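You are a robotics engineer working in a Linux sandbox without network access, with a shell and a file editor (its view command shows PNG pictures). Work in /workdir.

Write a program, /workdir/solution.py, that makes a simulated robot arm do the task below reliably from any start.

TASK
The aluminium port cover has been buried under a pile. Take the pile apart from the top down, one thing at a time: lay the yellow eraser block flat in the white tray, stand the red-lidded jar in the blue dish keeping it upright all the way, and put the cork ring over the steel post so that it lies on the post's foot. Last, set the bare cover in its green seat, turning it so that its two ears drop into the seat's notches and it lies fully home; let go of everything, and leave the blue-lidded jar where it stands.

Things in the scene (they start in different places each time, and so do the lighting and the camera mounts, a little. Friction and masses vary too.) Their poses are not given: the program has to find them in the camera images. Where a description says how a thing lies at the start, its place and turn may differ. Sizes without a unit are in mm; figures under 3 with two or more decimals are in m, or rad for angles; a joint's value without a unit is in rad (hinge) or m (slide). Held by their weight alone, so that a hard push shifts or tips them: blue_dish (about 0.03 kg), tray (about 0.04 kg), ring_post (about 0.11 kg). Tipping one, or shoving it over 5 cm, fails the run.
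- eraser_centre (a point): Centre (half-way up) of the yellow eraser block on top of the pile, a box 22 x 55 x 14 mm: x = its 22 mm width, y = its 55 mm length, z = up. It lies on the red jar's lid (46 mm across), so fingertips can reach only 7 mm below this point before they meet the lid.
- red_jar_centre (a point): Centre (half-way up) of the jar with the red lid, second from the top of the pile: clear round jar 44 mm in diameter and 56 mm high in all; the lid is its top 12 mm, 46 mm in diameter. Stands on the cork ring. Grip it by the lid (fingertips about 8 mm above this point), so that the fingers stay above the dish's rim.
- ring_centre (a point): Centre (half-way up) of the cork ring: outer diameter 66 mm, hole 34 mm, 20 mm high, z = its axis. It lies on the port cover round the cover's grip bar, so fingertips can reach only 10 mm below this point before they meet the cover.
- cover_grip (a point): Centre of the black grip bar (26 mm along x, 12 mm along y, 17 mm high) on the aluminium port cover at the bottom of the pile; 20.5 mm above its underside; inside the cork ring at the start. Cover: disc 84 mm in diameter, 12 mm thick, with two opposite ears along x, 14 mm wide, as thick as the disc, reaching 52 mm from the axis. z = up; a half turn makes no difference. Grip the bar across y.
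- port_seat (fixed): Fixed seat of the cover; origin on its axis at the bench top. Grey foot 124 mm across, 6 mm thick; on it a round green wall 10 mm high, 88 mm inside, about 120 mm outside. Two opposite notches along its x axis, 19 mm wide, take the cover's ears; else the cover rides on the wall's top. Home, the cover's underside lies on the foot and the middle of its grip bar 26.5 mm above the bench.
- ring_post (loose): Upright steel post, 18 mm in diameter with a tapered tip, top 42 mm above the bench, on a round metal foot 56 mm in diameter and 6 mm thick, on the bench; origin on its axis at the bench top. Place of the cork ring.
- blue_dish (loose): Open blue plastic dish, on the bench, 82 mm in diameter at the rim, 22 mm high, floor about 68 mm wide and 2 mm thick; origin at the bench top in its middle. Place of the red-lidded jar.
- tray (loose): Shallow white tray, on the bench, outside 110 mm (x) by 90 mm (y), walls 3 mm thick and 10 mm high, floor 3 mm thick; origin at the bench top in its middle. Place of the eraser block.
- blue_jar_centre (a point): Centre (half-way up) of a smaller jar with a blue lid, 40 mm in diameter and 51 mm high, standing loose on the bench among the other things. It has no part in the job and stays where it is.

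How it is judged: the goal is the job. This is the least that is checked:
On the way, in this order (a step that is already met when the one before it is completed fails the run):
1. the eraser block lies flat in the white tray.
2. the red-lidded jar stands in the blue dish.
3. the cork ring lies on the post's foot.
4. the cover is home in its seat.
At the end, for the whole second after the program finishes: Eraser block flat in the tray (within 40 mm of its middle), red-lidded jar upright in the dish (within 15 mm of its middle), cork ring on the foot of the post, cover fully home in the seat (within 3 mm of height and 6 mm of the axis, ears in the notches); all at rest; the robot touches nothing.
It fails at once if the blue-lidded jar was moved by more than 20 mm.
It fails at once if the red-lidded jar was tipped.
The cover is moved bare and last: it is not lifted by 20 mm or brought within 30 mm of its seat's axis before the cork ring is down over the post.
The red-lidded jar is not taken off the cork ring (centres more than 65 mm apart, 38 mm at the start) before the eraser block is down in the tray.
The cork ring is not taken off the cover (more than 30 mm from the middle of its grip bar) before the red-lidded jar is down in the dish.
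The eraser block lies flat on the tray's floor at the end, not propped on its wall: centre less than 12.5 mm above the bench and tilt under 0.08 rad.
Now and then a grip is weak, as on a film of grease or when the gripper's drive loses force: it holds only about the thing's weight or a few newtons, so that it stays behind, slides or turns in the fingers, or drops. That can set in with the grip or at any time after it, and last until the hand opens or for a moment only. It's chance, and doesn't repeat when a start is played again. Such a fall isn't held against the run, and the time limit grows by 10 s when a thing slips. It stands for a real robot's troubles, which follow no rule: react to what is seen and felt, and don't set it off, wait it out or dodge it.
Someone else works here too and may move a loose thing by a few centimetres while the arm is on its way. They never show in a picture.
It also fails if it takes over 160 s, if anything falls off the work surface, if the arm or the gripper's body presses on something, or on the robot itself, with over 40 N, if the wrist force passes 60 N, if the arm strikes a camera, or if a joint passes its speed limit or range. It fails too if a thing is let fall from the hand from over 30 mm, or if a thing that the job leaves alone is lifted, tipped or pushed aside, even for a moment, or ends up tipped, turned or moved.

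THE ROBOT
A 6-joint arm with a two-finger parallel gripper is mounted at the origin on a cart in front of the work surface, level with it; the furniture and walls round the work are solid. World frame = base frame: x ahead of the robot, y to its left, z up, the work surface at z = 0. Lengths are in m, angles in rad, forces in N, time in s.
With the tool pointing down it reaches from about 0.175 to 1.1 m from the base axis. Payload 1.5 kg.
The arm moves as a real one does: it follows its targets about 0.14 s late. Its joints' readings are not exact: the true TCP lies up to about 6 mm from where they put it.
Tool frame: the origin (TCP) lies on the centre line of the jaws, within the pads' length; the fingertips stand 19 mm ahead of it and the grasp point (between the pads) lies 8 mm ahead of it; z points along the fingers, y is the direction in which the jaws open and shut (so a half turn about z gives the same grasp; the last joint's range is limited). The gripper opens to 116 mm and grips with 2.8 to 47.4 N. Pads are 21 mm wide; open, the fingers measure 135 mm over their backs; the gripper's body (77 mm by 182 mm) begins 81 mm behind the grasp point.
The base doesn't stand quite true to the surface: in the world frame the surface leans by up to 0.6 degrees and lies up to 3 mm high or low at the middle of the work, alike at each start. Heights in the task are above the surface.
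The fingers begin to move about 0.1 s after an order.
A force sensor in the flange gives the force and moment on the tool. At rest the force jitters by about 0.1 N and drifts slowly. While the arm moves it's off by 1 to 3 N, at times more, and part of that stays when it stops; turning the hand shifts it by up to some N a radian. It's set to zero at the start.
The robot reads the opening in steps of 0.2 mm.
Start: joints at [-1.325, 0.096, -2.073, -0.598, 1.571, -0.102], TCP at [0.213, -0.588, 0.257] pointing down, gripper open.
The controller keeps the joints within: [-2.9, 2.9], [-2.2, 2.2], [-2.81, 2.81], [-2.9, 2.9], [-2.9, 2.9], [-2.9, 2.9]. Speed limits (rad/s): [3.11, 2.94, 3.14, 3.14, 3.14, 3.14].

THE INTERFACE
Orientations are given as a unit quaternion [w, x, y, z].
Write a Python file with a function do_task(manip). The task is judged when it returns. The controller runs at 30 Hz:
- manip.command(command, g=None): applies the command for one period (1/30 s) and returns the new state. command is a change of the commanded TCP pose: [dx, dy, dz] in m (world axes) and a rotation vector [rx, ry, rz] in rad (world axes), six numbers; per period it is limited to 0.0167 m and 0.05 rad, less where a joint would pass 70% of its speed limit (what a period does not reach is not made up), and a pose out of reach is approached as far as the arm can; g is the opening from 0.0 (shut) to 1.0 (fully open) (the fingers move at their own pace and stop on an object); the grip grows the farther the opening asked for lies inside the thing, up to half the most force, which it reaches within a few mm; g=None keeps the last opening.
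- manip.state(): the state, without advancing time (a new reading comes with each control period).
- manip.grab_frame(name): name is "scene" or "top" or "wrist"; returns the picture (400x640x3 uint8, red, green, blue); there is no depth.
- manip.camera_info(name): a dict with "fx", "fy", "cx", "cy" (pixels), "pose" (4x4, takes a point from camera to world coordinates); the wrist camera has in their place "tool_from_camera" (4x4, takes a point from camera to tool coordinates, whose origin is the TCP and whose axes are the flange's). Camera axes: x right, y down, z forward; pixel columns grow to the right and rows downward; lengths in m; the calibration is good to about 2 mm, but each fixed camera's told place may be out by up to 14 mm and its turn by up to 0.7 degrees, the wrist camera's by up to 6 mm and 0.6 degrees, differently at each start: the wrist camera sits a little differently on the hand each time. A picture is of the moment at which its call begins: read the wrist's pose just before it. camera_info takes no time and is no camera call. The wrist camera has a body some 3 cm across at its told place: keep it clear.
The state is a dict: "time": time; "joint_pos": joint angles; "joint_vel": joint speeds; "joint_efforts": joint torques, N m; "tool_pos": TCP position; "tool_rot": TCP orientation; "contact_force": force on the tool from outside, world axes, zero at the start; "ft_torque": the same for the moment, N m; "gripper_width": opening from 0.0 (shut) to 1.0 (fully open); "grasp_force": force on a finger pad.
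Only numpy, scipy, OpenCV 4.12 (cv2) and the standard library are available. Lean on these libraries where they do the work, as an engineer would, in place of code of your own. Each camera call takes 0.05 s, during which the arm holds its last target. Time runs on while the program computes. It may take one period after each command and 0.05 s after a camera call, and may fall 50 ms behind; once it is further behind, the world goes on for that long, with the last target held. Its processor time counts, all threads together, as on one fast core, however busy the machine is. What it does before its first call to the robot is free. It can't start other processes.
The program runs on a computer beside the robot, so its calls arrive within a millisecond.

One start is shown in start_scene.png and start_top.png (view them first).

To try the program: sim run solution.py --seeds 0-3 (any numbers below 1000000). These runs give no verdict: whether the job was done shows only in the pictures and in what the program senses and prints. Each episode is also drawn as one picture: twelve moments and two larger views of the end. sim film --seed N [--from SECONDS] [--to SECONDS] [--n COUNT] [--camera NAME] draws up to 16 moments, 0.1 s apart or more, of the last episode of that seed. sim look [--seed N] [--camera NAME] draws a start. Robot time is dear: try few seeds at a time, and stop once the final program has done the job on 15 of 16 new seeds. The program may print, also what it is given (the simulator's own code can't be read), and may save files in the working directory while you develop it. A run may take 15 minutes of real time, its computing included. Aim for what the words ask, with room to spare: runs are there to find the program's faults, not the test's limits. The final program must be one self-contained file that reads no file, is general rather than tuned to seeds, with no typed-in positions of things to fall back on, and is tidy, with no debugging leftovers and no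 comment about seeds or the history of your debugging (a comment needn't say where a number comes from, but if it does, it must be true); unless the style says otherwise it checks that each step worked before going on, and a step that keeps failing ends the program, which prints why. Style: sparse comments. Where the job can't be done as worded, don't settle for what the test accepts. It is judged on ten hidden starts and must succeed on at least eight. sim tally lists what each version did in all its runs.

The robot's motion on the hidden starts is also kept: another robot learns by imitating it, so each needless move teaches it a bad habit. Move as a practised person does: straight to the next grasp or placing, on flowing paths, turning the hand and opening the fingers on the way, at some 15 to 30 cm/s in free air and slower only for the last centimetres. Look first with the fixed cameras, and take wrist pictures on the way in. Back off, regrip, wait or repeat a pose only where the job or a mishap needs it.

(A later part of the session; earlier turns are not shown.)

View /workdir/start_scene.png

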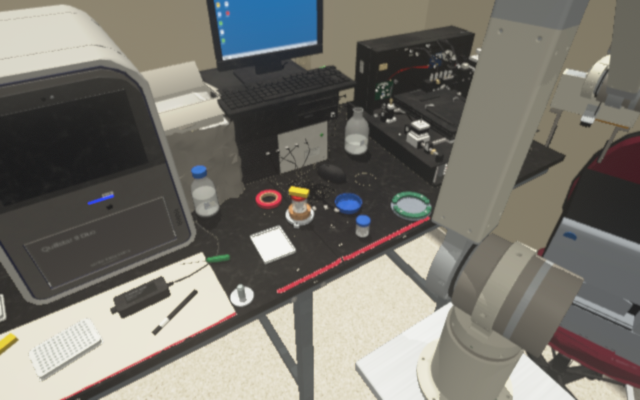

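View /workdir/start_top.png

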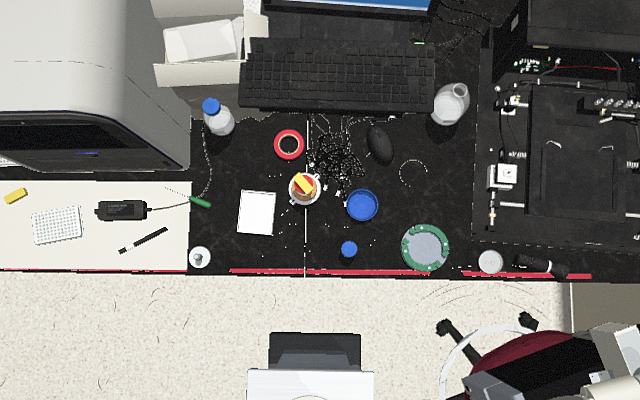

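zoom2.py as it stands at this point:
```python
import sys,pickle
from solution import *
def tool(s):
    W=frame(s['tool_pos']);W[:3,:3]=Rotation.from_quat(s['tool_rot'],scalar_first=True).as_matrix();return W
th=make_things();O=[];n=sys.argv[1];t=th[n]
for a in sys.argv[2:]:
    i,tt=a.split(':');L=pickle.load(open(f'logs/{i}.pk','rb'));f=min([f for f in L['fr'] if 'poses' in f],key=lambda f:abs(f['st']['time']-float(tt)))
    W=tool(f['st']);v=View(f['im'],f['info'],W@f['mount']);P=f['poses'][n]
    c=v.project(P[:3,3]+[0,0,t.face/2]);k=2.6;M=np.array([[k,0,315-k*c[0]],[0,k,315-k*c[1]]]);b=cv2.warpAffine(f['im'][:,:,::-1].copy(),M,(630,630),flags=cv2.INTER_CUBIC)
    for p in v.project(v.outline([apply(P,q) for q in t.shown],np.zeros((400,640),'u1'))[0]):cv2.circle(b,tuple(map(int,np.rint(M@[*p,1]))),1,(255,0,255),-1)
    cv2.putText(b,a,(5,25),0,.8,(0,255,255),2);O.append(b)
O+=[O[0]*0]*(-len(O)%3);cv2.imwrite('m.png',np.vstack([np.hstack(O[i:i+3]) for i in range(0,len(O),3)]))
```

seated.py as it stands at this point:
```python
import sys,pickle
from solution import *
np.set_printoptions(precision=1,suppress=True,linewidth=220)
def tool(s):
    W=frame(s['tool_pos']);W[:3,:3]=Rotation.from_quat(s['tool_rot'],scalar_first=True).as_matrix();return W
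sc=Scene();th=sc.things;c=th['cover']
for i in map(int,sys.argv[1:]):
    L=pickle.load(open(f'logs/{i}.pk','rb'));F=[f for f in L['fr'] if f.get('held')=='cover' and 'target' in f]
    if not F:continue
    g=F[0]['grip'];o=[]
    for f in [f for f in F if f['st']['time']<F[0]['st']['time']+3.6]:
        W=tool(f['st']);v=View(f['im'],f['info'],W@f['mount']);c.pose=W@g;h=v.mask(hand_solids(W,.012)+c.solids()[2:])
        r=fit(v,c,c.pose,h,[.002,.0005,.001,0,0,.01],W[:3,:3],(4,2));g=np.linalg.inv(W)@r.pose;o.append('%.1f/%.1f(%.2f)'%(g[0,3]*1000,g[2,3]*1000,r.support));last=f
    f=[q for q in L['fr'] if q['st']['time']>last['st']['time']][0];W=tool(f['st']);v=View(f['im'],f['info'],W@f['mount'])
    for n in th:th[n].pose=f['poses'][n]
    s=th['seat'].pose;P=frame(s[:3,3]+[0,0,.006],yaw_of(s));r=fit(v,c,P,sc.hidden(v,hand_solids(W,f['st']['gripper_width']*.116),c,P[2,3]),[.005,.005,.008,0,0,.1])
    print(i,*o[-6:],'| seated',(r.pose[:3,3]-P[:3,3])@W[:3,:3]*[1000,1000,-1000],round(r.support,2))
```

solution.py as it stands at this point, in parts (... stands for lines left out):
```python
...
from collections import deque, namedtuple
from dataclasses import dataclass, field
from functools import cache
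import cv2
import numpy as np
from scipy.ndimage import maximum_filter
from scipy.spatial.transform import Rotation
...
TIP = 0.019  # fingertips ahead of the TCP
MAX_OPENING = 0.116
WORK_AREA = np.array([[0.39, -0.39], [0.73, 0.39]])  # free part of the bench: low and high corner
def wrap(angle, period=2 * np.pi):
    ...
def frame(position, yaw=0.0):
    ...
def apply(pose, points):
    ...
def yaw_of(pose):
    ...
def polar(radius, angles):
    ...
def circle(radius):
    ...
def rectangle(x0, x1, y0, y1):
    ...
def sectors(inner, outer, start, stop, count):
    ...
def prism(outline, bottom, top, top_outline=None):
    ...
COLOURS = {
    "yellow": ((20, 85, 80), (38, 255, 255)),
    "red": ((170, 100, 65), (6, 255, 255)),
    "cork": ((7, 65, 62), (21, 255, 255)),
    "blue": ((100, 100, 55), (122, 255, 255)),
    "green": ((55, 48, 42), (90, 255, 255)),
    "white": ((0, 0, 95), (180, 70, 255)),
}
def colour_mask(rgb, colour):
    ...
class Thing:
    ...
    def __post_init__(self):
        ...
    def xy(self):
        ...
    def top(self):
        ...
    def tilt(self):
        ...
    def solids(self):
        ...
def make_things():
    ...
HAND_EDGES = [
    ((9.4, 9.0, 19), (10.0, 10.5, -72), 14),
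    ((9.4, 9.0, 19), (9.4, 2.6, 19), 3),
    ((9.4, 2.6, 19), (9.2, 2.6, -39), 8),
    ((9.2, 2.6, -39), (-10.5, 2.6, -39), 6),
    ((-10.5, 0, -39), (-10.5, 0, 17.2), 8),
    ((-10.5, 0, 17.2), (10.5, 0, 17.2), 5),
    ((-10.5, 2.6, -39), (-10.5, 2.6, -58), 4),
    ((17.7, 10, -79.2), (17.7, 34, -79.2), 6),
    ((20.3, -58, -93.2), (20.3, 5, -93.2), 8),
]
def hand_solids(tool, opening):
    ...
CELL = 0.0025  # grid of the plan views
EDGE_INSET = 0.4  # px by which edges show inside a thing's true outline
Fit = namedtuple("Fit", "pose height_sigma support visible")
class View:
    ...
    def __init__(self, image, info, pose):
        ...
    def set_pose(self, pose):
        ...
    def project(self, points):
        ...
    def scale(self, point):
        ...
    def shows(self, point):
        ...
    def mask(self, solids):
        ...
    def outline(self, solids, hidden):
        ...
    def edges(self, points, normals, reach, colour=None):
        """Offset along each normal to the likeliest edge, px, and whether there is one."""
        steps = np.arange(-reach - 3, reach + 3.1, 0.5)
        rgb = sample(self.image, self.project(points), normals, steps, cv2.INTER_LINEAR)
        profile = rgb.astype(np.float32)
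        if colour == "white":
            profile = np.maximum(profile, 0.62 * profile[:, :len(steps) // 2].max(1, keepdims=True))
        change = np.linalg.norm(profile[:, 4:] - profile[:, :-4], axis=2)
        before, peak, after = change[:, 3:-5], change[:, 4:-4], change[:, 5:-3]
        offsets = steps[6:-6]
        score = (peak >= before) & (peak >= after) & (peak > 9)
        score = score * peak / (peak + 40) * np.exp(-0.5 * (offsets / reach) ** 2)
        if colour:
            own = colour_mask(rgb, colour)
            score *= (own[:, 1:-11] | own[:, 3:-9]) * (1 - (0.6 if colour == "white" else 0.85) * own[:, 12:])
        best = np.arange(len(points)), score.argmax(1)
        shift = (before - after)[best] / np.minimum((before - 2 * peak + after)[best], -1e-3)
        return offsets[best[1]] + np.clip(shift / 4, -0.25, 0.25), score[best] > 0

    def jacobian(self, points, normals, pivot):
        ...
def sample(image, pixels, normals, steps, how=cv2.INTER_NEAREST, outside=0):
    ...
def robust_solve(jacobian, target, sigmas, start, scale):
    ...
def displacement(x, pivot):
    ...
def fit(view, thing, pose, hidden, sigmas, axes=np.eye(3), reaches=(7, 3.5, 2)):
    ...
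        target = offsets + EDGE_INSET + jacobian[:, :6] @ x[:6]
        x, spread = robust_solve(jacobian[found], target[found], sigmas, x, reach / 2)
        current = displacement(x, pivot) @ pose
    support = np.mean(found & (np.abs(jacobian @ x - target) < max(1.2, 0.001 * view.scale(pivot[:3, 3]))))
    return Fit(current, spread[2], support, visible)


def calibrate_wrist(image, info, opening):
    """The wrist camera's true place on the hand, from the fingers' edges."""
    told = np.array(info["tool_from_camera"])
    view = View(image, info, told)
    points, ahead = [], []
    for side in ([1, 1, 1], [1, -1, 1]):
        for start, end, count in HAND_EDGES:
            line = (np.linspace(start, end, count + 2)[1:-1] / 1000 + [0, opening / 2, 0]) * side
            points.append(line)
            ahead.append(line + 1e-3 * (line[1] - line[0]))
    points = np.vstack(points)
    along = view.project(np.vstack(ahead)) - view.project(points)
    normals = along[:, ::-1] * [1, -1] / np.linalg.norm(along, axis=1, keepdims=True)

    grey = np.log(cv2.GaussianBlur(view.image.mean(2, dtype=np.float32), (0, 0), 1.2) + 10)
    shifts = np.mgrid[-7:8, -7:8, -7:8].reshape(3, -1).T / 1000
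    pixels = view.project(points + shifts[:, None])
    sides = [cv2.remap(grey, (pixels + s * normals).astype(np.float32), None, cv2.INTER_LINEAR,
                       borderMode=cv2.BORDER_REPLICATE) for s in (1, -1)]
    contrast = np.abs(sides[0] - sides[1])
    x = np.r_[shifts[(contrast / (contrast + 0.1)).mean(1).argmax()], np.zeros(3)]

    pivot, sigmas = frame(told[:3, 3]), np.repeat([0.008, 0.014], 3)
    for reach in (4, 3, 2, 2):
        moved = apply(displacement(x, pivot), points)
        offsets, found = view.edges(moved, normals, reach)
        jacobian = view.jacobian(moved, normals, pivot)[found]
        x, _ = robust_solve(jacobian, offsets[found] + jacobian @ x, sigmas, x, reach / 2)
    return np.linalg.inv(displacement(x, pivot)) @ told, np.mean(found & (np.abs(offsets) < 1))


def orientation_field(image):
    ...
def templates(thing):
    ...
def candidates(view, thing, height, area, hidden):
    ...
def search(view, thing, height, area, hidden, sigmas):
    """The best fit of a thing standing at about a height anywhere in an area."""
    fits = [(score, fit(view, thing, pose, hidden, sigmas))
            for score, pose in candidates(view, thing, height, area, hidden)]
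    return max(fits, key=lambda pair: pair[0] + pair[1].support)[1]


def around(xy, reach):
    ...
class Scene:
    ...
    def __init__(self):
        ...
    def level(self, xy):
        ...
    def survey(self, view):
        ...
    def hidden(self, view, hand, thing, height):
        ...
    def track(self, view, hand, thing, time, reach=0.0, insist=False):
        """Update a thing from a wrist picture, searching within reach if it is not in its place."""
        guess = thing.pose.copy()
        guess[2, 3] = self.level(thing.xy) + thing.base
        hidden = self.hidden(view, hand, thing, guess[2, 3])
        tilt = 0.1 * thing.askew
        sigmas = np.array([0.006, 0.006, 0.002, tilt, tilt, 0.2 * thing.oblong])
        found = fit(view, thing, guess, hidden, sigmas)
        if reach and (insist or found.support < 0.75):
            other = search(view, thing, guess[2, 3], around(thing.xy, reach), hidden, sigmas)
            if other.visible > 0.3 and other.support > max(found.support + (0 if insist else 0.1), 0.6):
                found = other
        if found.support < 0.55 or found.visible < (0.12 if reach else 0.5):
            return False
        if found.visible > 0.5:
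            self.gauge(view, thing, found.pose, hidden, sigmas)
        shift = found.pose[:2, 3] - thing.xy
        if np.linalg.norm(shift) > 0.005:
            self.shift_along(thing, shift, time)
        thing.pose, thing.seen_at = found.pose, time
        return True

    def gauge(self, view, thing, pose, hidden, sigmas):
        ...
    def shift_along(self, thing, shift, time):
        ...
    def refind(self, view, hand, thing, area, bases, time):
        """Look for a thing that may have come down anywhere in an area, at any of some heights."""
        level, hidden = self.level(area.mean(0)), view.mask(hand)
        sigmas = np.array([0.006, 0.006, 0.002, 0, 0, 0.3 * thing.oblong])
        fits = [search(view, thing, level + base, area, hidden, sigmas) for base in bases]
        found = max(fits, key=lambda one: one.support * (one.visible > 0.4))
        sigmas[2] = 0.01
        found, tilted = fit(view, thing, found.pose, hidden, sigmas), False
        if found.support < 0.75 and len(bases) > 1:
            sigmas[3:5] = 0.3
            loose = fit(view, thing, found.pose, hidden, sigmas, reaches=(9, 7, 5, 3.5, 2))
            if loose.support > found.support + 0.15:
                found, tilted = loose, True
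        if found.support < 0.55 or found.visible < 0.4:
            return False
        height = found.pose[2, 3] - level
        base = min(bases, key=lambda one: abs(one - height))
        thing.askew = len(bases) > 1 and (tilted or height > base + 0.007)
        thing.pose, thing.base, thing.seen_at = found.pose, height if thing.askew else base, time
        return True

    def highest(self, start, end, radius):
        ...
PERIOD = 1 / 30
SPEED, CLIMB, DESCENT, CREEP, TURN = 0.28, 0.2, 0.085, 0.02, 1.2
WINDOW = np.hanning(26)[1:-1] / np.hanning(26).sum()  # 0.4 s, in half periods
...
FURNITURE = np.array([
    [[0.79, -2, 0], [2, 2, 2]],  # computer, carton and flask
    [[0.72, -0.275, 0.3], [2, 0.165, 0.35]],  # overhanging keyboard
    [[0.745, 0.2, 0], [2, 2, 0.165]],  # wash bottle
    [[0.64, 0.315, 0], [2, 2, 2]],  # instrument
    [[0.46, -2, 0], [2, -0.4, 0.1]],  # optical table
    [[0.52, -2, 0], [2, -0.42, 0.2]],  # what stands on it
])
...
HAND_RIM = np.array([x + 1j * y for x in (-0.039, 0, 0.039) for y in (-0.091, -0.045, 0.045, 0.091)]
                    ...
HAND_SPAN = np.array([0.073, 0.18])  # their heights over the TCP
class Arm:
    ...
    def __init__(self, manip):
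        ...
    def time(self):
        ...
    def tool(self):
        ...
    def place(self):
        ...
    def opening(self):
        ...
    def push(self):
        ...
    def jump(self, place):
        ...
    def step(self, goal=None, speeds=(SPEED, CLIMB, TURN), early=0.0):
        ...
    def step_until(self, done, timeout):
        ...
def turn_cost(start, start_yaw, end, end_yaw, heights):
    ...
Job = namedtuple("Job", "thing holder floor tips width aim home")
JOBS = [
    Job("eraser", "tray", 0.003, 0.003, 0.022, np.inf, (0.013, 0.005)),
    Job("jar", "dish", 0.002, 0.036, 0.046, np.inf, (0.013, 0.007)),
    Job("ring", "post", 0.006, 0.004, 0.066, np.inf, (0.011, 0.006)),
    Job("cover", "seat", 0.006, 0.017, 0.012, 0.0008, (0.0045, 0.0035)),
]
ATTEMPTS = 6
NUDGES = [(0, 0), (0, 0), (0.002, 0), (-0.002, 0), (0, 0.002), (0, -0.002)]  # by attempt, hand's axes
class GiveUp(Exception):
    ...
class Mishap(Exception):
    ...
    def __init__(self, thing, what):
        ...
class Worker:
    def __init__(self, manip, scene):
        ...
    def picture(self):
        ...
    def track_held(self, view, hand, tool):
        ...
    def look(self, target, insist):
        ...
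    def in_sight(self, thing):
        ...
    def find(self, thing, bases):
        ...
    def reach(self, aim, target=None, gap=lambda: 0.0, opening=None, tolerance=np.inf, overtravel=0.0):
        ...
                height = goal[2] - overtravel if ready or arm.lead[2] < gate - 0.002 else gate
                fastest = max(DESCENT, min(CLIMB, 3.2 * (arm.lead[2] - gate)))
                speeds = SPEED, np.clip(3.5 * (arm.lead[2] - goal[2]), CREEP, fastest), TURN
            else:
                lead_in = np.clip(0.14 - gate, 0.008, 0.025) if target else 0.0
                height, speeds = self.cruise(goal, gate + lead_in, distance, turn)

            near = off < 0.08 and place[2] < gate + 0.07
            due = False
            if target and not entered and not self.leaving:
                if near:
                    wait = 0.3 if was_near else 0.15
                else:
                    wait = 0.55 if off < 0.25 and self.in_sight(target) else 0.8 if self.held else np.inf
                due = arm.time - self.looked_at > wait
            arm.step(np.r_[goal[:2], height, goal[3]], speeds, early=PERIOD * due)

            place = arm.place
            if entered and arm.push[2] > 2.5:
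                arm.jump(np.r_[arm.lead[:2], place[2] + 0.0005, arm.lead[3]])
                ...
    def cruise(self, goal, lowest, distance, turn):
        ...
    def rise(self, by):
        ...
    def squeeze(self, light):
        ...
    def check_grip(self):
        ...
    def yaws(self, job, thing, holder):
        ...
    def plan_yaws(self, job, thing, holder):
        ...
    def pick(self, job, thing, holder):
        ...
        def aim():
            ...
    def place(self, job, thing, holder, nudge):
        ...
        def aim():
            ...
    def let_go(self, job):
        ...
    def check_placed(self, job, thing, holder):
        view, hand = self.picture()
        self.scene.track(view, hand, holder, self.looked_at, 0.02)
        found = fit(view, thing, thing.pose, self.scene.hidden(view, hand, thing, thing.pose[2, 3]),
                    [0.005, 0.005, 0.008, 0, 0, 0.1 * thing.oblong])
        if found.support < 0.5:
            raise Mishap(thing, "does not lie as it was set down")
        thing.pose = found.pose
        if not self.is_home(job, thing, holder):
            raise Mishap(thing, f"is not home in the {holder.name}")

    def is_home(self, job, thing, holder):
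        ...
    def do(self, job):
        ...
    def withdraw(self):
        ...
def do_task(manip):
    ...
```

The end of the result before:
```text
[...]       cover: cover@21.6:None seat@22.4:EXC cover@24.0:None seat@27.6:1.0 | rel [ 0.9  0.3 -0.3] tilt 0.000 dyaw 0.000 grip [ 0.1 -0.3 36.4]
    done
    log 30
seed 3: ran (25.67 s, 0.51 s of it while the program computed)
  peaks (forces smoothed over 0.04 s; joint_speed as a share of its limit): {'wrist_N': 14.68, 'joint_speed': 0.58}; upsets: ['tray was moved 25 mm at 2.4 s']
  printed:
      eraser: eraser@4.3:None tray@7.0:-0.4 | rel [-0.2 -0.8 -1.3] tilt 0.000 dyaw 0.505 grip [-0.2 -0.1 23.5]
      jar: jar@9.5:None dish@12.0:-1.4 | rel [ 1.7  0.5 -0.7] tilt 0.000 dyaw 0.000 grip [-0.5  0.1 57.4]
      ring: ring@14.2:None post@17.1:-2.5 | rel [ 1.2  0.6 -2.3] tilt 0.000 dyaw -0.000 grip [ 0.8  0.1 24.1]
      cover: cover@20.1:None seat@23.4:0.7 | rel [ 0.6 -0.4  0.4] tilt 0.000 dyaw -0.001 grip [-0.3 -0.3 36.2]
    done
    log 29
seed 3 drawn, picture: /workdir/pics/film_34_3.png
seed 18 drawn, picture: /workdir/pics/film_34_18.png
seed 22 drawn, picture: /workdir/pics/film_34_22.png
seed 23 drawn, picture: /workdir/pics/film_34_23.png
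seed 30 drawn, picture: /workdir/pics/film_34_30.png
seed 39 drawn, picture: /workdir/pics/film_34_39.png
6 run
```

```bash
cd /workdir; python3 show.py 28 t 19.5 31; python3 show.py 28 s 19.8 24.9 | awk 'NR%4==0'; python3 zoom2.py cover 28:20.5 28:21.3 28:21.7 28:22 28:23 28:23.9 28:25.1 28:28.7 28:30.7
```

View /workdir/m.png

```text
20.46 [ 554.7 -148.4   86.7] seat False [ 637.8 -288.9    3.8] 24.3 lev 4.8 (array([-0.8, -0.1, 37. ]), array([ 0., -0.])) ['tray', 'dish']
21.07 [ 602.5 -227.9   93.9] seat True [ 639.7 -289.6    4.6] 25.1 lev 4.9 (array([-0.8,  0.1, 36.8]), array([ 0., -0.])) ['dish', 'seat']
21.41 [ 622.7 -261.7   93.7] seat True [ 639.8 -290.2    5. ] 26.3 lev 5.1 (array([-0.7,  0.1, 36.4]), array([ 0., -0.])) ['seat']
21.76 [ 640.1 -289.4   78.2] seat True [ 637.9 -288.9    4.3] 24.8 lev 4.8 (array([-0.6,  0.1, 35.6]), array([ 0., -0.])) ['seat']
22.11 [ 640.4 -289.7   61.1] seat True [ 638.  -288.9    4.4] 24.6 lev 4.8 (array([-0.4,  0. , 34.9]), array([ 0., -0.])) ['seat']
23.02 [ 638.1 -288.4   45.9] None None   lev 5.0  ['seat']
23.07 [ 637.9 -288.3   47.1] None None   lev 5.0  ['cover']
23.48 [ 637.8 -288.2   81.8] cover True [ 642.5 -287.2   20.6] 27.6 lev 5.0  ['cover']
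23.82 [ 639.4 -286.5   81.9] cover True [ 642.4 -285.2   22. ] 25.8 lev 5.0  ['cover']
25.04 [ 641.7 -285.5   59. ] None None   lev 5.0  ['cover']
25.57 [ 641.5 -285.4   81.1] cover True [ 642.7 -287.1   19.8] 27.4 lev 5.0  ['cover']
25.93 [ 641.7 -285.5   78.1] cover True [ 642.7 -285.4   21. ] 27.8 lev 5.2  ['cover', 'seat']
27.18 [ 642.5 -285.1   58.4] None None   lev 5.2  ['cover']
28.58 [ 639.5 -286.2   82.1] None None   lev 5.2  ['cover']
28.78 [ 638.2 -286.4   81.3] cover True [ 642.8 -284.2   24.2] 27.6 lev 5.2  ['cover']
29.13 [ 637.2 -285.9   92.5] cover True [ 642.7 -283.6   24. ] 27.6 lev 5.2  ['cover']
30.58 [ 642.9 -285.7   60.9] None None   lev 5.2  ['cover']
19.93 [ 544.3 -131.8   40.9] [ 544.1 -131.3   40.8] [ 544.  -131.7   60. ] [-0.   0.1 -0.2] 11.8 23.7
20.06 [ 544.3 -132.    41.1] [ 544.1 -131.4   51.2] [ 548.1 -138.5   86.7] [-0.8  0.2 -1.8] 11.8 23.7
20.19 [ 543.3 -131.9   49.5] [ 546.3 -135.    73.7] [ 558.4 -155.8   89.8] [-0.6 -0.1 -1.6] 11.8 23.7
20.32 [ 545.8 -135.9   70.6] [ 554.  -148.    87.9] [ 568.7 -173.1   89.8] [-1.1  0.1 -0.6] 11.8 23.7
20.46 [ 554.7 -148.4   86.7] [ 564.9 -166.1   89.8] [ 581.6 -194.8   89.8] [-1.1  0.8 -0.6] 11.8 23.7
20.64 [ 567.9 -169.3   94.3] [ 577.5 -187.3   89.8] [ 593.3 -214.1   89.8] [-1.2  0.9 -1.3] 11.8 23.7
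20.77 [ 578.  -187.2   93.8] [ 588.9 -206.2   89.8] [ 603.8 -231.3   89.8] [ 0.4 -0.8 -1.6] 11.8 23.7
20.91 [ 589.5 -206.2   93.9] [ 599.3 -223.4   89.8] [ 614.2 -248.5   89.8] [-0.6 -1.  -2.4] 11.8 23.7
21.04 [ 599.9 -223.6   93.9] [ 609.7 -240.6   89.8] [ 624.6 -265.7   89.8] [-0.7 -0.6 -1.9] 11.8 23.7
21.27 [ 614.4 -247.5   94.2] [ 622.5 -261.6   89.9] [ 640.4 -289.2   87.5] [-1.9 -1.5 -1.8] 11.8 23.7
21.41 [ 622.7 -261.7   93.7] [ 635.8 -282.    88.2] [ 640.4 -289.2   73.4] [-0.4 -1.1 -1.3] 11.8 23.7
21.59 [ 638.3 -284.4   91.7] [ 640.5 -288.9   77. ] [ 640.3 -289.8   65.4] [ 0.4 -1.9 -0.8] 11.8 23.7
21.73 [ 640.1 -289.1   81.1] [ 640.4 -289.3   68.1] [ 640.3 -289.8   61.5] [-0.4 -1.7 -1.3] 11.8 23.7
21.91 [ 639.8 -289.4   68.1] [ 640.1 -289.2   61.7] [ 638.4 -288.6   53.8] [-0.6 -2.3 -1.8] 11.8 23.7
22.04 [ 640.1 -289.6   63.2] [ 639.  -288.5   56.2] [ 638.4 -288.6   50.7] [ 0.  -2.2 -1.1] 12.0 12.9
22.23 [ 640.6 -289.9   57.1] [ 638.5 -288.2   51. ] [ 638.4 -288.7   47.1] [-0.4 -2.1 -0. ] 12.0 12.6
22.36 [ 640.6 -289.9   53.6] [ 638.5 -288.3   48.2] [ 638.4 -288.7   44.4] [-1.2 -2.  -1.3] 12.0 12.6
22.49 [ 640.5 -289.8   50.7] [ 638.5 -288.3   45.6] [ 638.4 -288.7   41.7] [-1.1 -1.7 -0.9] 12.0 12.6
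22.62 [ 640.2 -289.6   47.8] [ 638.4 -288.2   42.9] [ 638.4 -288.7   40.3] [ 0.1 -2.3 -1.3] 12.0 12.7
22.76 [ 640.6 -289.8   47.2] [ 638.2 -288.1   47.8] [ 638.4 -288.7   47.8] [-9.9  3.8 22.4] 12.0 12.5
22.89 [ 639.6 -289.3   46.2] [ 638.  -288.    47.8] [ 638.4 -288.7   54.5] [-0.3 -2.3  1.1] 23.9 0.0
23.02 [ 638.1 -288.4   45.9] [ 637.9 -288.    51.8] [ 638.4 -288.7   77.8] [-0.1 -1.9 -0.1] 29.6 0.0
23.31 [ 637.5 -288.1   56.6] [ 638.3 -287.8   77.5] [ 642.5 -285.9   94.2] [-0.6 -3.  -0.7] 29.9 0.0
23.44 [ 637.6 -288.2   76.6] [ 640.4 -286.4   92.2] [ 642.5 -285.9   82.9] [ 0.7 -2.4  0.3] 29.9 0.0
23.62 [ 637.8 -288.2   91.4] [ 642.  -285.2   84. ] [ 641.7 -285.5   72.6] [-0.2 -2.6 -0.4] 34.4 0.0
23.76 [ 638.6 -287.    86.7] [ 641.5 -284.9   75.7] [ 641.7 -285.5   66.3] [-0.2 -2.1  0.4] 35.9 0.0
23.94 [ 639.8 -285.5   73.4] [ 641.2 -284.8   67. ] [ 641.5 -285.5   61.4] [-0.6 -1.7 -0.6] 36.1 0.0
24.07 [ 640.3 -285.1   67.2] [ 641.2 -284.8   62.8] [ 641.5 -285.5   58.8] [-0.3 -2.5  0.1] 36.1 0.0
24.21 [ 640.6 -285.    63.2] [ 641.2 -284.9   60. ] [ 641.5 -285.5   57.9] [-0.6 -2.  -0.1] 36.1 0.0
24.34 [ 640.9 -285.    60.6] [ 641.3 -284.9   58.3] [ 641.5 -285.5   57.9] [-0.8 -2.1  0.2] 36.1 0.0
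24.48 [ 641.5 -285.4   59.4] [ 641.3 -285.    57.9] [ 641.5 -285.5   57.9] [-0.2 -1.9  0.3] 36.1 0.0
24.61 [ 641.6 -285.5   59. ] [ 641.3 -285.    57.9] [ 641.5 -285.5   57.9] [-0.3 -2.1  0.3] 23.9 0.0
24.74 [ 641.7 -285.5   59. ] [ 641.3 -285.    57.9] [ 641.5 -285.5   57.9] [-0.3 -2.2  0. ] 6.8 0.0
24.88 [ 641.7 -285.5   59. ] [ 641.3 -285.    57.9] [ 641.5 -285.5   57.9] [-0.3 -2.1  0.3] 2.2 0.0
```

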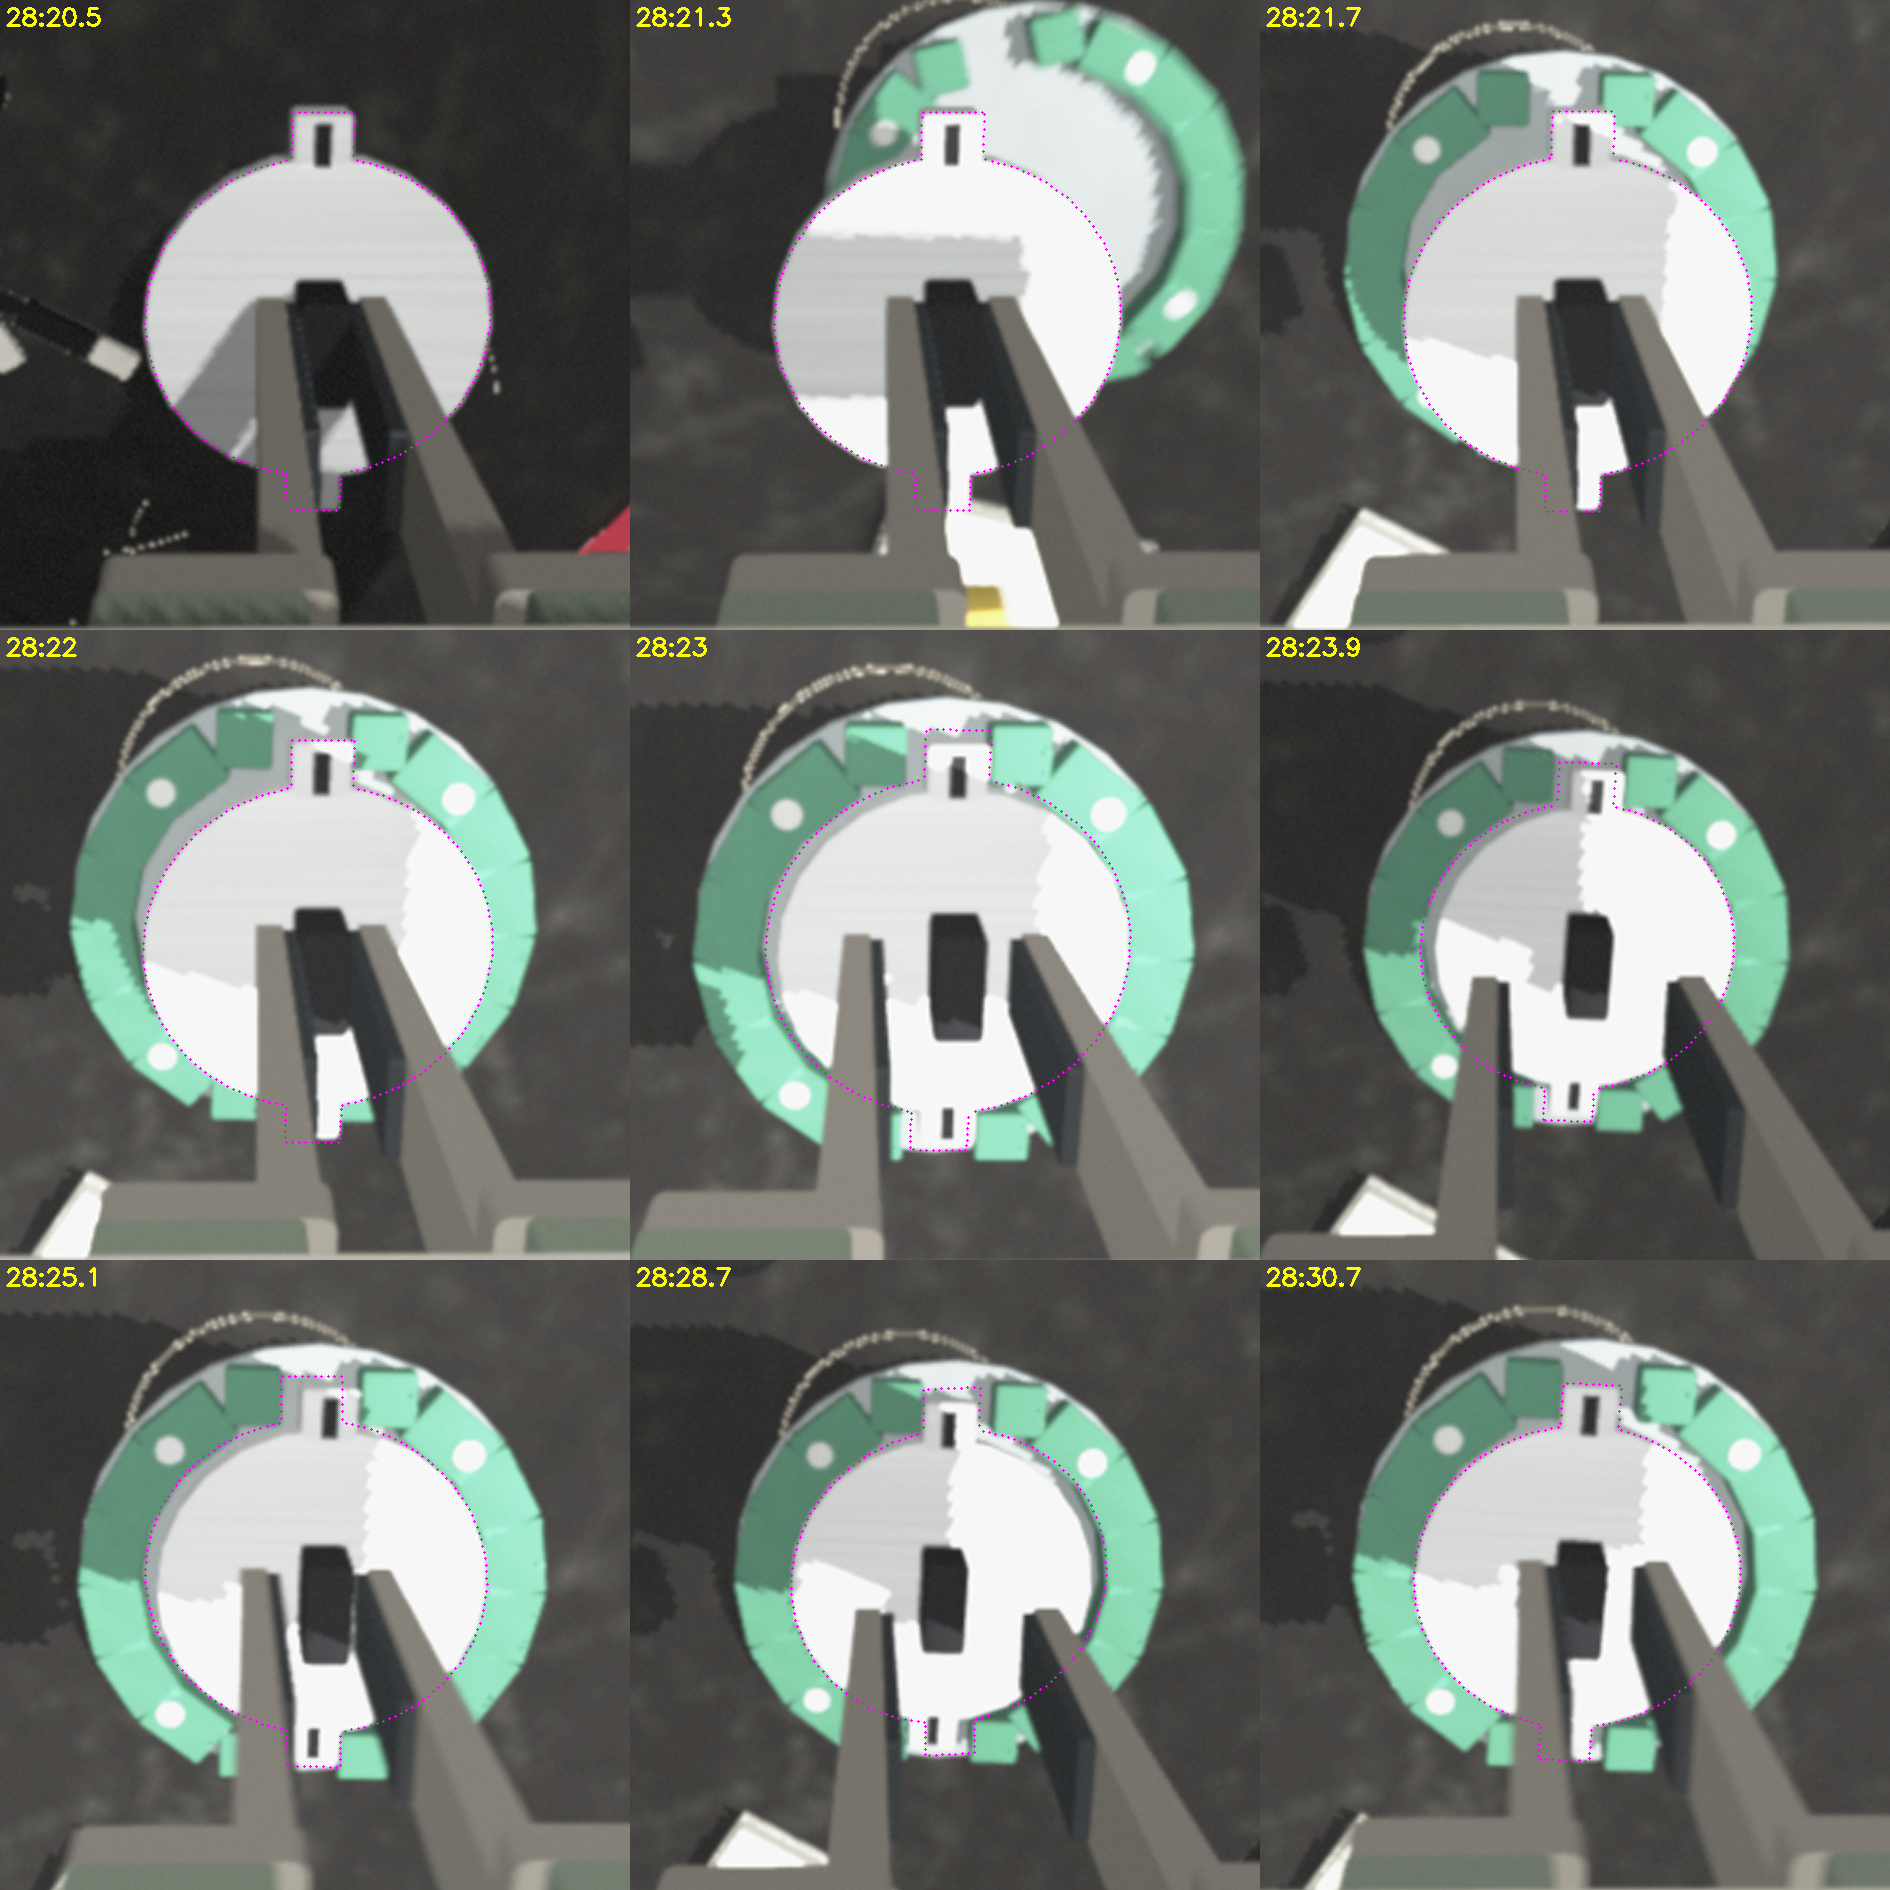

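```bash
cd /workdir; python3 - <<'E'
exec(open('ed.py').read())
rep('''        profile = rgb.astype(np.float32)
        if colour == "white":
            profile = np.maximum(profile, 0.62 * profile[:, :len(steps) // 2].max(1, keepdims=True))
''','''        profile, inmost = rgb.astype(np.float32), 1.0
        if colour == "white":  # the edge wanted is the first drop from the bright top
            bright = profile[:, :len(steps) // 2].max(1, keepdims=True) + 1
            inmost = (profile[:, 1:-11] / bright).mean(2) ** 8
            profile = np.maximum(profile, 0.62 * bright)
''')
rep("score = score * peak / (peak + 40)","score = score * inmost * peak / (peak + 40)")
rep("def calibrate_wrist(",'''def refit(view, thing, pose, hidden, sigmas):
    """Fit a thing that is expected at a pose: close by first, then farther afield."""
    close = fit(view, thing, pose, hidden, sigmas, reaches=(3, 2))
    if close.support > 0.88:
        return close
    return max(close, fit(view, thing, pose, hidden, sigmas), key=lambda one: one.support)


def calibrate_wrist(''')
rep("found = fit(view, thing, guess, hidden, sigmas)","found = refit(view, thing, guess, hidden, sigmas)")
rep('''found = fit(view, thing, thing.pose, self.scene.hidden(view, hand, thing, thing.pose[2, 3]),
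                    [''','''found = refit(view, thing, thing.pose, self.scene.hidden(view, hand, thing, thing.pose[2, 3]),
                      [''')
rep("fits = [(score, fit(view, thing, pose, hidden, sigmas))","fits = [(score, refit(view, thing, pose, hidden, sigmas))")
rep("found, tilted = fit(view, thing, found.pose, hidden, sigmas), False","found, tilted = refit(view, thing, found.pose, hidden, sigmas), False")
rep("near = off < 0.08 and place[2] < gate + 0.07","near = off < min(0.08, 8 * tolerance) and place[2] < gate + 0.07")
rep("wait = 0.55 if off < 0.25 and self.in_sight(target)","wait = 0.5 if off < 0.25 and self.in_sight(target)")
save()
E
cat > t3.py <<'E'
import sys,pickle
from solution import *
np.set_printoptions(precision=1,suppress=True,linewidth=220)
def tool(s):
    W=frame(s['tool_pos']);W[:3,:3]=Rotation.from_quat(s['tool_rot'],scalar_first=True).as_matrix();return W
sc=Scene();th=sc.things;c=th['cover']
for i,t0 in((28,23),(14,25),(12,24.3)):
  for f in pickle.load(open(f'logs/{i}.pk','rb'))['fr']:
    if f['st']['time']<t0 or 'poses' not in f or f['held']:continue
    W=tool(f['st']);v=View(f['im'],f['info'],W@f['mount']);hand=hand_solids(W,f['st']['gripper_width']*.116)
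    for n in th:th[n].pose=f['poses'][n]
    s=th['seat'].pose;P=frame(s[:3,3]+[0,0,.006],yaw_of(s));h=sc.hidden(v,hand,c,P[2,3]);sg=[.005,.005,.008,0,0,.1];r=refit(v,c,P,h,sg);w=fit(v,c,P,h,sg)
    sc.level=lambda xy:f['level'];ok=sc.refind(v,hand,c,around(s[:2,3],.06),{0,.006},0)
    print(i,'%.1f'%f['st']['time'],(r.pose-P)[:3,3]*1000,round(r.support,2),'wide',(w.pose-P)[:3,3]*1000,round(w.support,2),'refind',ok,(c.pose-P)[:3,3]*1000,c.askew)
E
python3 t3.py; python3 bias.py | cut -c1-30;  python3 replay.py 12 8 11 12 13 15 25 26 27 28 29 30 | tail -8; python3 seated.py 17 18 19 20 22 23 24 25 26 27 29
```

```text
28 23.0 [ 2.2 -1.1  1.8] 0.99 wide [ 2.2 -1.1  1.8] 0.99 refind True [ 2.3 -1.   2.1] False
28 23.1 [ 2.3 -1.   2.3] 0.99 wide [ 2.3 -1.   2.2] 0.98 refind True [ 2.4 -1.   2.4] False
28 23.5 [ 2.4 -1.   4.5] 0.98 wide [ 2.4 -1.   4.5] 0.97 refind True [ 2.5 -0.9  4.8] False
28 23.8 [ 2.3 -0.9  1.6] 0.95 wide [ 2.3 -1.   1.6] 0.96 refind True [ 2.3 -1.   1.4] False
28 25.0 [ 2.5 -0.9  2.5] 1.0 wide [ 2.5 -0.9  2.5] 1.0 refind True [ 2.5 -0.9  2.6] False
28 25.6 [ 2.5 -1.   3.8] 0.99 wide [ 2.5 -1.   4. ] 0.99 refind True [ 2.5 -1.   4.1] False
28 25.9 [ 2.  -1.2  1.5] 0.98 wide [ 1.9 -1.2  1.5] 0.96 refind True [ 2.  -1.2  1.5] False
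28 27.2 [ 2.1 -1.1  1.9] 0.99 wide [ 2.1 -1.1  1.9] 0.99 refind True [ 2.1 -1.1  2. ] False
28 28.6 [-0.9  2.2  1.2] 0.98 wide [-0.8  2.3  1.4] 0.98 refind True [-0.8  2.3  1.4] False
28 28.8 [-0.8  2.3  1.4] 0.96 wide [-0.8  2.2  1.3] 0.96 refind True [-0.8  2.2  1.3] False
28 29.1 [-0.7  2.2  1.2] 0.94 wide [-0.7  2.2  1.3] 0.95 refind True [-0.7  2.2  1.4] False
28 30.6 [-0.6  2.4  1.5] 0.97 wide [-0.6  2.4  1.6] 0.98 refind True [-0.6  2.5  1.6] False
14 25.2 [ 1.9 -0.7  0.2] 0.94 wide [ 1.9 -0.7  0.1] 0.94 refind True [ 1.9 -0.7  0.2] False
14 25.3 [ 1.9 -0.7  0.2] 0.94 wide [ 1.9 -0.7  0.1] 0.94 refind True [ 1.9 -0.7  0.1] False
14 26.1 [ 2.4 -0.9  1.2] 0.98 wide [ 2.4 -0.9  1.2] 0.98 refind True [ 2.5 -1.   1.3] False
14 26.3 [ 2.7 -0.9  1.5] 0.97 wide [ 2.7 -0.9  1.4] 0.96 refind True [ 2.7 -0.9  1.4] False
14 26.6 [ 2.1 -0.7  1. ] 0.94 wide [ 2.1 -0.7  1. ] 0.94 refind True [ 2.1 -0.8  1.1] False
14 29.2 [ 1.8 -0.2 -0.1] 0.92 wide [ 1.8 -0.3 -0.1] 0.93 refind True [ 1.8 -0.2 -0.1] False
14 29.2 [ 2.  -0.3  0.3] 0.93 wide [ 2.  -0.3  0.3] 0.92 refind True [ 1.9 -0.3  0.2] False
14 29.5 [ 2.  -0.3  2.3] 0.92 wide [ 2.  -0.4  2.4] 0.92 refind True [ 2.1 -0.4  2.5] False
14 29.9 [ 2.  -0.3 -0.1] 0.93 wide [ 2.1 -0.3  0. ] 0.92 refind True [ 2.1 -0.3 -0. ] False
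14 32.6 [-1.6  0.6  0.4] 0.95 wide [-1.5  0.7  0.4] 0.95 refind True [-1.   0.5  2. ] False
12 24.4 [-0.7 -1.6  0.5] 1.0 wide [-0.6 -1.6  0.5] 1.0 refind True [-0.5 -1.5  0.1] False
12 24.5 [-0.7 -1.6  0.5] 0.99 wide [-0.7 -1.6  0.5] 0.99 refind True [-0.6 -1.6  0.3] False
12 24.8 [-0.6 -1.7  0.7] 0.95 wide [-0.6 -1.8  0.6] 0.93 refind True [-0.7 -1.8  0.7] False
12 25.2 [-0.6 -1.7  0.6] 0.96 wide [-0.7 -1.8  0.8] 0.94 refind True [-0.7 -1.8  0.9] False
12 27.5 [-2.2 -0.7  0.1] 0.99 wide [-2.3 -0.7  0.2] 0.99 refind True [-2.3 -0.8 -0.2] False
eraser 36 z err -1.0 2.6 | fre
cover 45 z err -1.0 1.0 | free
tray 45 z err -1.4 1.2 | free-
dish 44 z err 0.7 1.0 | free-b
seat 23 z err -0.4 0.7 | free-
jar 33 z err -0.1 1.2 | free-b
ring 20 z err -0.2 1.3 | free-
post 19 z err -0.8 2.3 | free-
blue jar 5 z err -0.1 0.8 | fr
eraser 198 ok 0.97 bad 0.167
tray 210 ok 1.0 bad 0.138
jar 204 ok 1.0 bad 0.0
dish 192 ok 1.0 bad 0.01
ring 192 ok 0.98 bad 0.0
post 192 ok 0.96 bad 0.0
cover 312 ok 0.93 bad 0.131
seat 336 ok 0.99 bad 0.0
17 -0.3/37.2(1.00) -0.2/37.0(1.00) -0.2/36.9(0.90) -0.2/36.7(0.99) -0.2/36.7(0.99) -0.2/36.7(1.00) | seated [ 1.2 -1.  -0.8] 0.99
18 -0.5/36.4(0.98) -0.5/36.2(0.99) -0.3/36.1(0.96) -0.5/36.3(0.99) -1.0/36.3(0.97) -1.0/36.3(0.99) | seated [0.2 2.1 0.8] 0.98
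19 -0.7/37.2(0.99) -0.8/37.2(1.00) -0.2/36.8(1.00) -0.3/36.7(0.99) -0.2/36.4(0.98) | seated [0.6 2.2 1.3] 1.0
20 -0.6/36.5(1.00) -0.7/36.4(1.00) -0.7/36.4(0.97) -0.6/36.2(0.99) -0.7/35.9(0.99) -0.6/35.9(0.99) | seated [ 1.9  0.5 -0.1] 1.0
22 -0.1/36.8(1.00) -0.1/36.9(1.00) -0.1/36.9(0.97) -0.2/36.9(0.99) -0.2/36.6(0.99) -0.1/36.4(0.99) | seated [ 1.6  0.  -0.4] 0.94
23 0.0/36.8(1.00) 0.1/36.7(0.99) -0.4/37.4(0.98) -0.4/37.5(0.95) -0.4/37.3(0.95) -0.4/37.2(0.96) | seated [ 1.4  0.3 -0.1] 0.91
24 -0.2/36.6(0.99) -0.3/36.4(0.99) -0.3/36.2(1.00) -0.2/35.9(0.99) -0.2/35.8(0.99) -0.2/35.8(0.99) | seated [ 0.2 -0.2  0.3] 0.98
25 0.0/37.2(0.98) -0.4/37.5(0.95) -0.4/37.4(0.98) -0.5/37.5(0.99) -0.7/37.4(0.97) -0.6/37.4(0.99) | seated [ 1.5  0.7 -0.5] 1.0
26 0.2/37.2(1.00) 0.1/37.0(0.99) 0.1/36.8(0.99) 0.1/36.6(1.00) 0.1/36.5(1.00) | seated [0.5 0.8 0.1] 1.0
27 -1.5/36.9(0.97) -1.0/36.9(0.99) -0.9/36.6(0.97) -1.1/36.4(0.97) -1.1/35.8(0.99) -1.0/35.5(0.95) | seated [0.4 0.5 0.3] 0.98
29 -0.6/37.0(0.99) -0.3/36.6(0.97) -0.2/36.4(0.96) -0.4/36.4(0.99) -0.3/36.2(0.98) -0.3/36.2(0.99) | seated [0.4 0.6 0.3] 0.98
```

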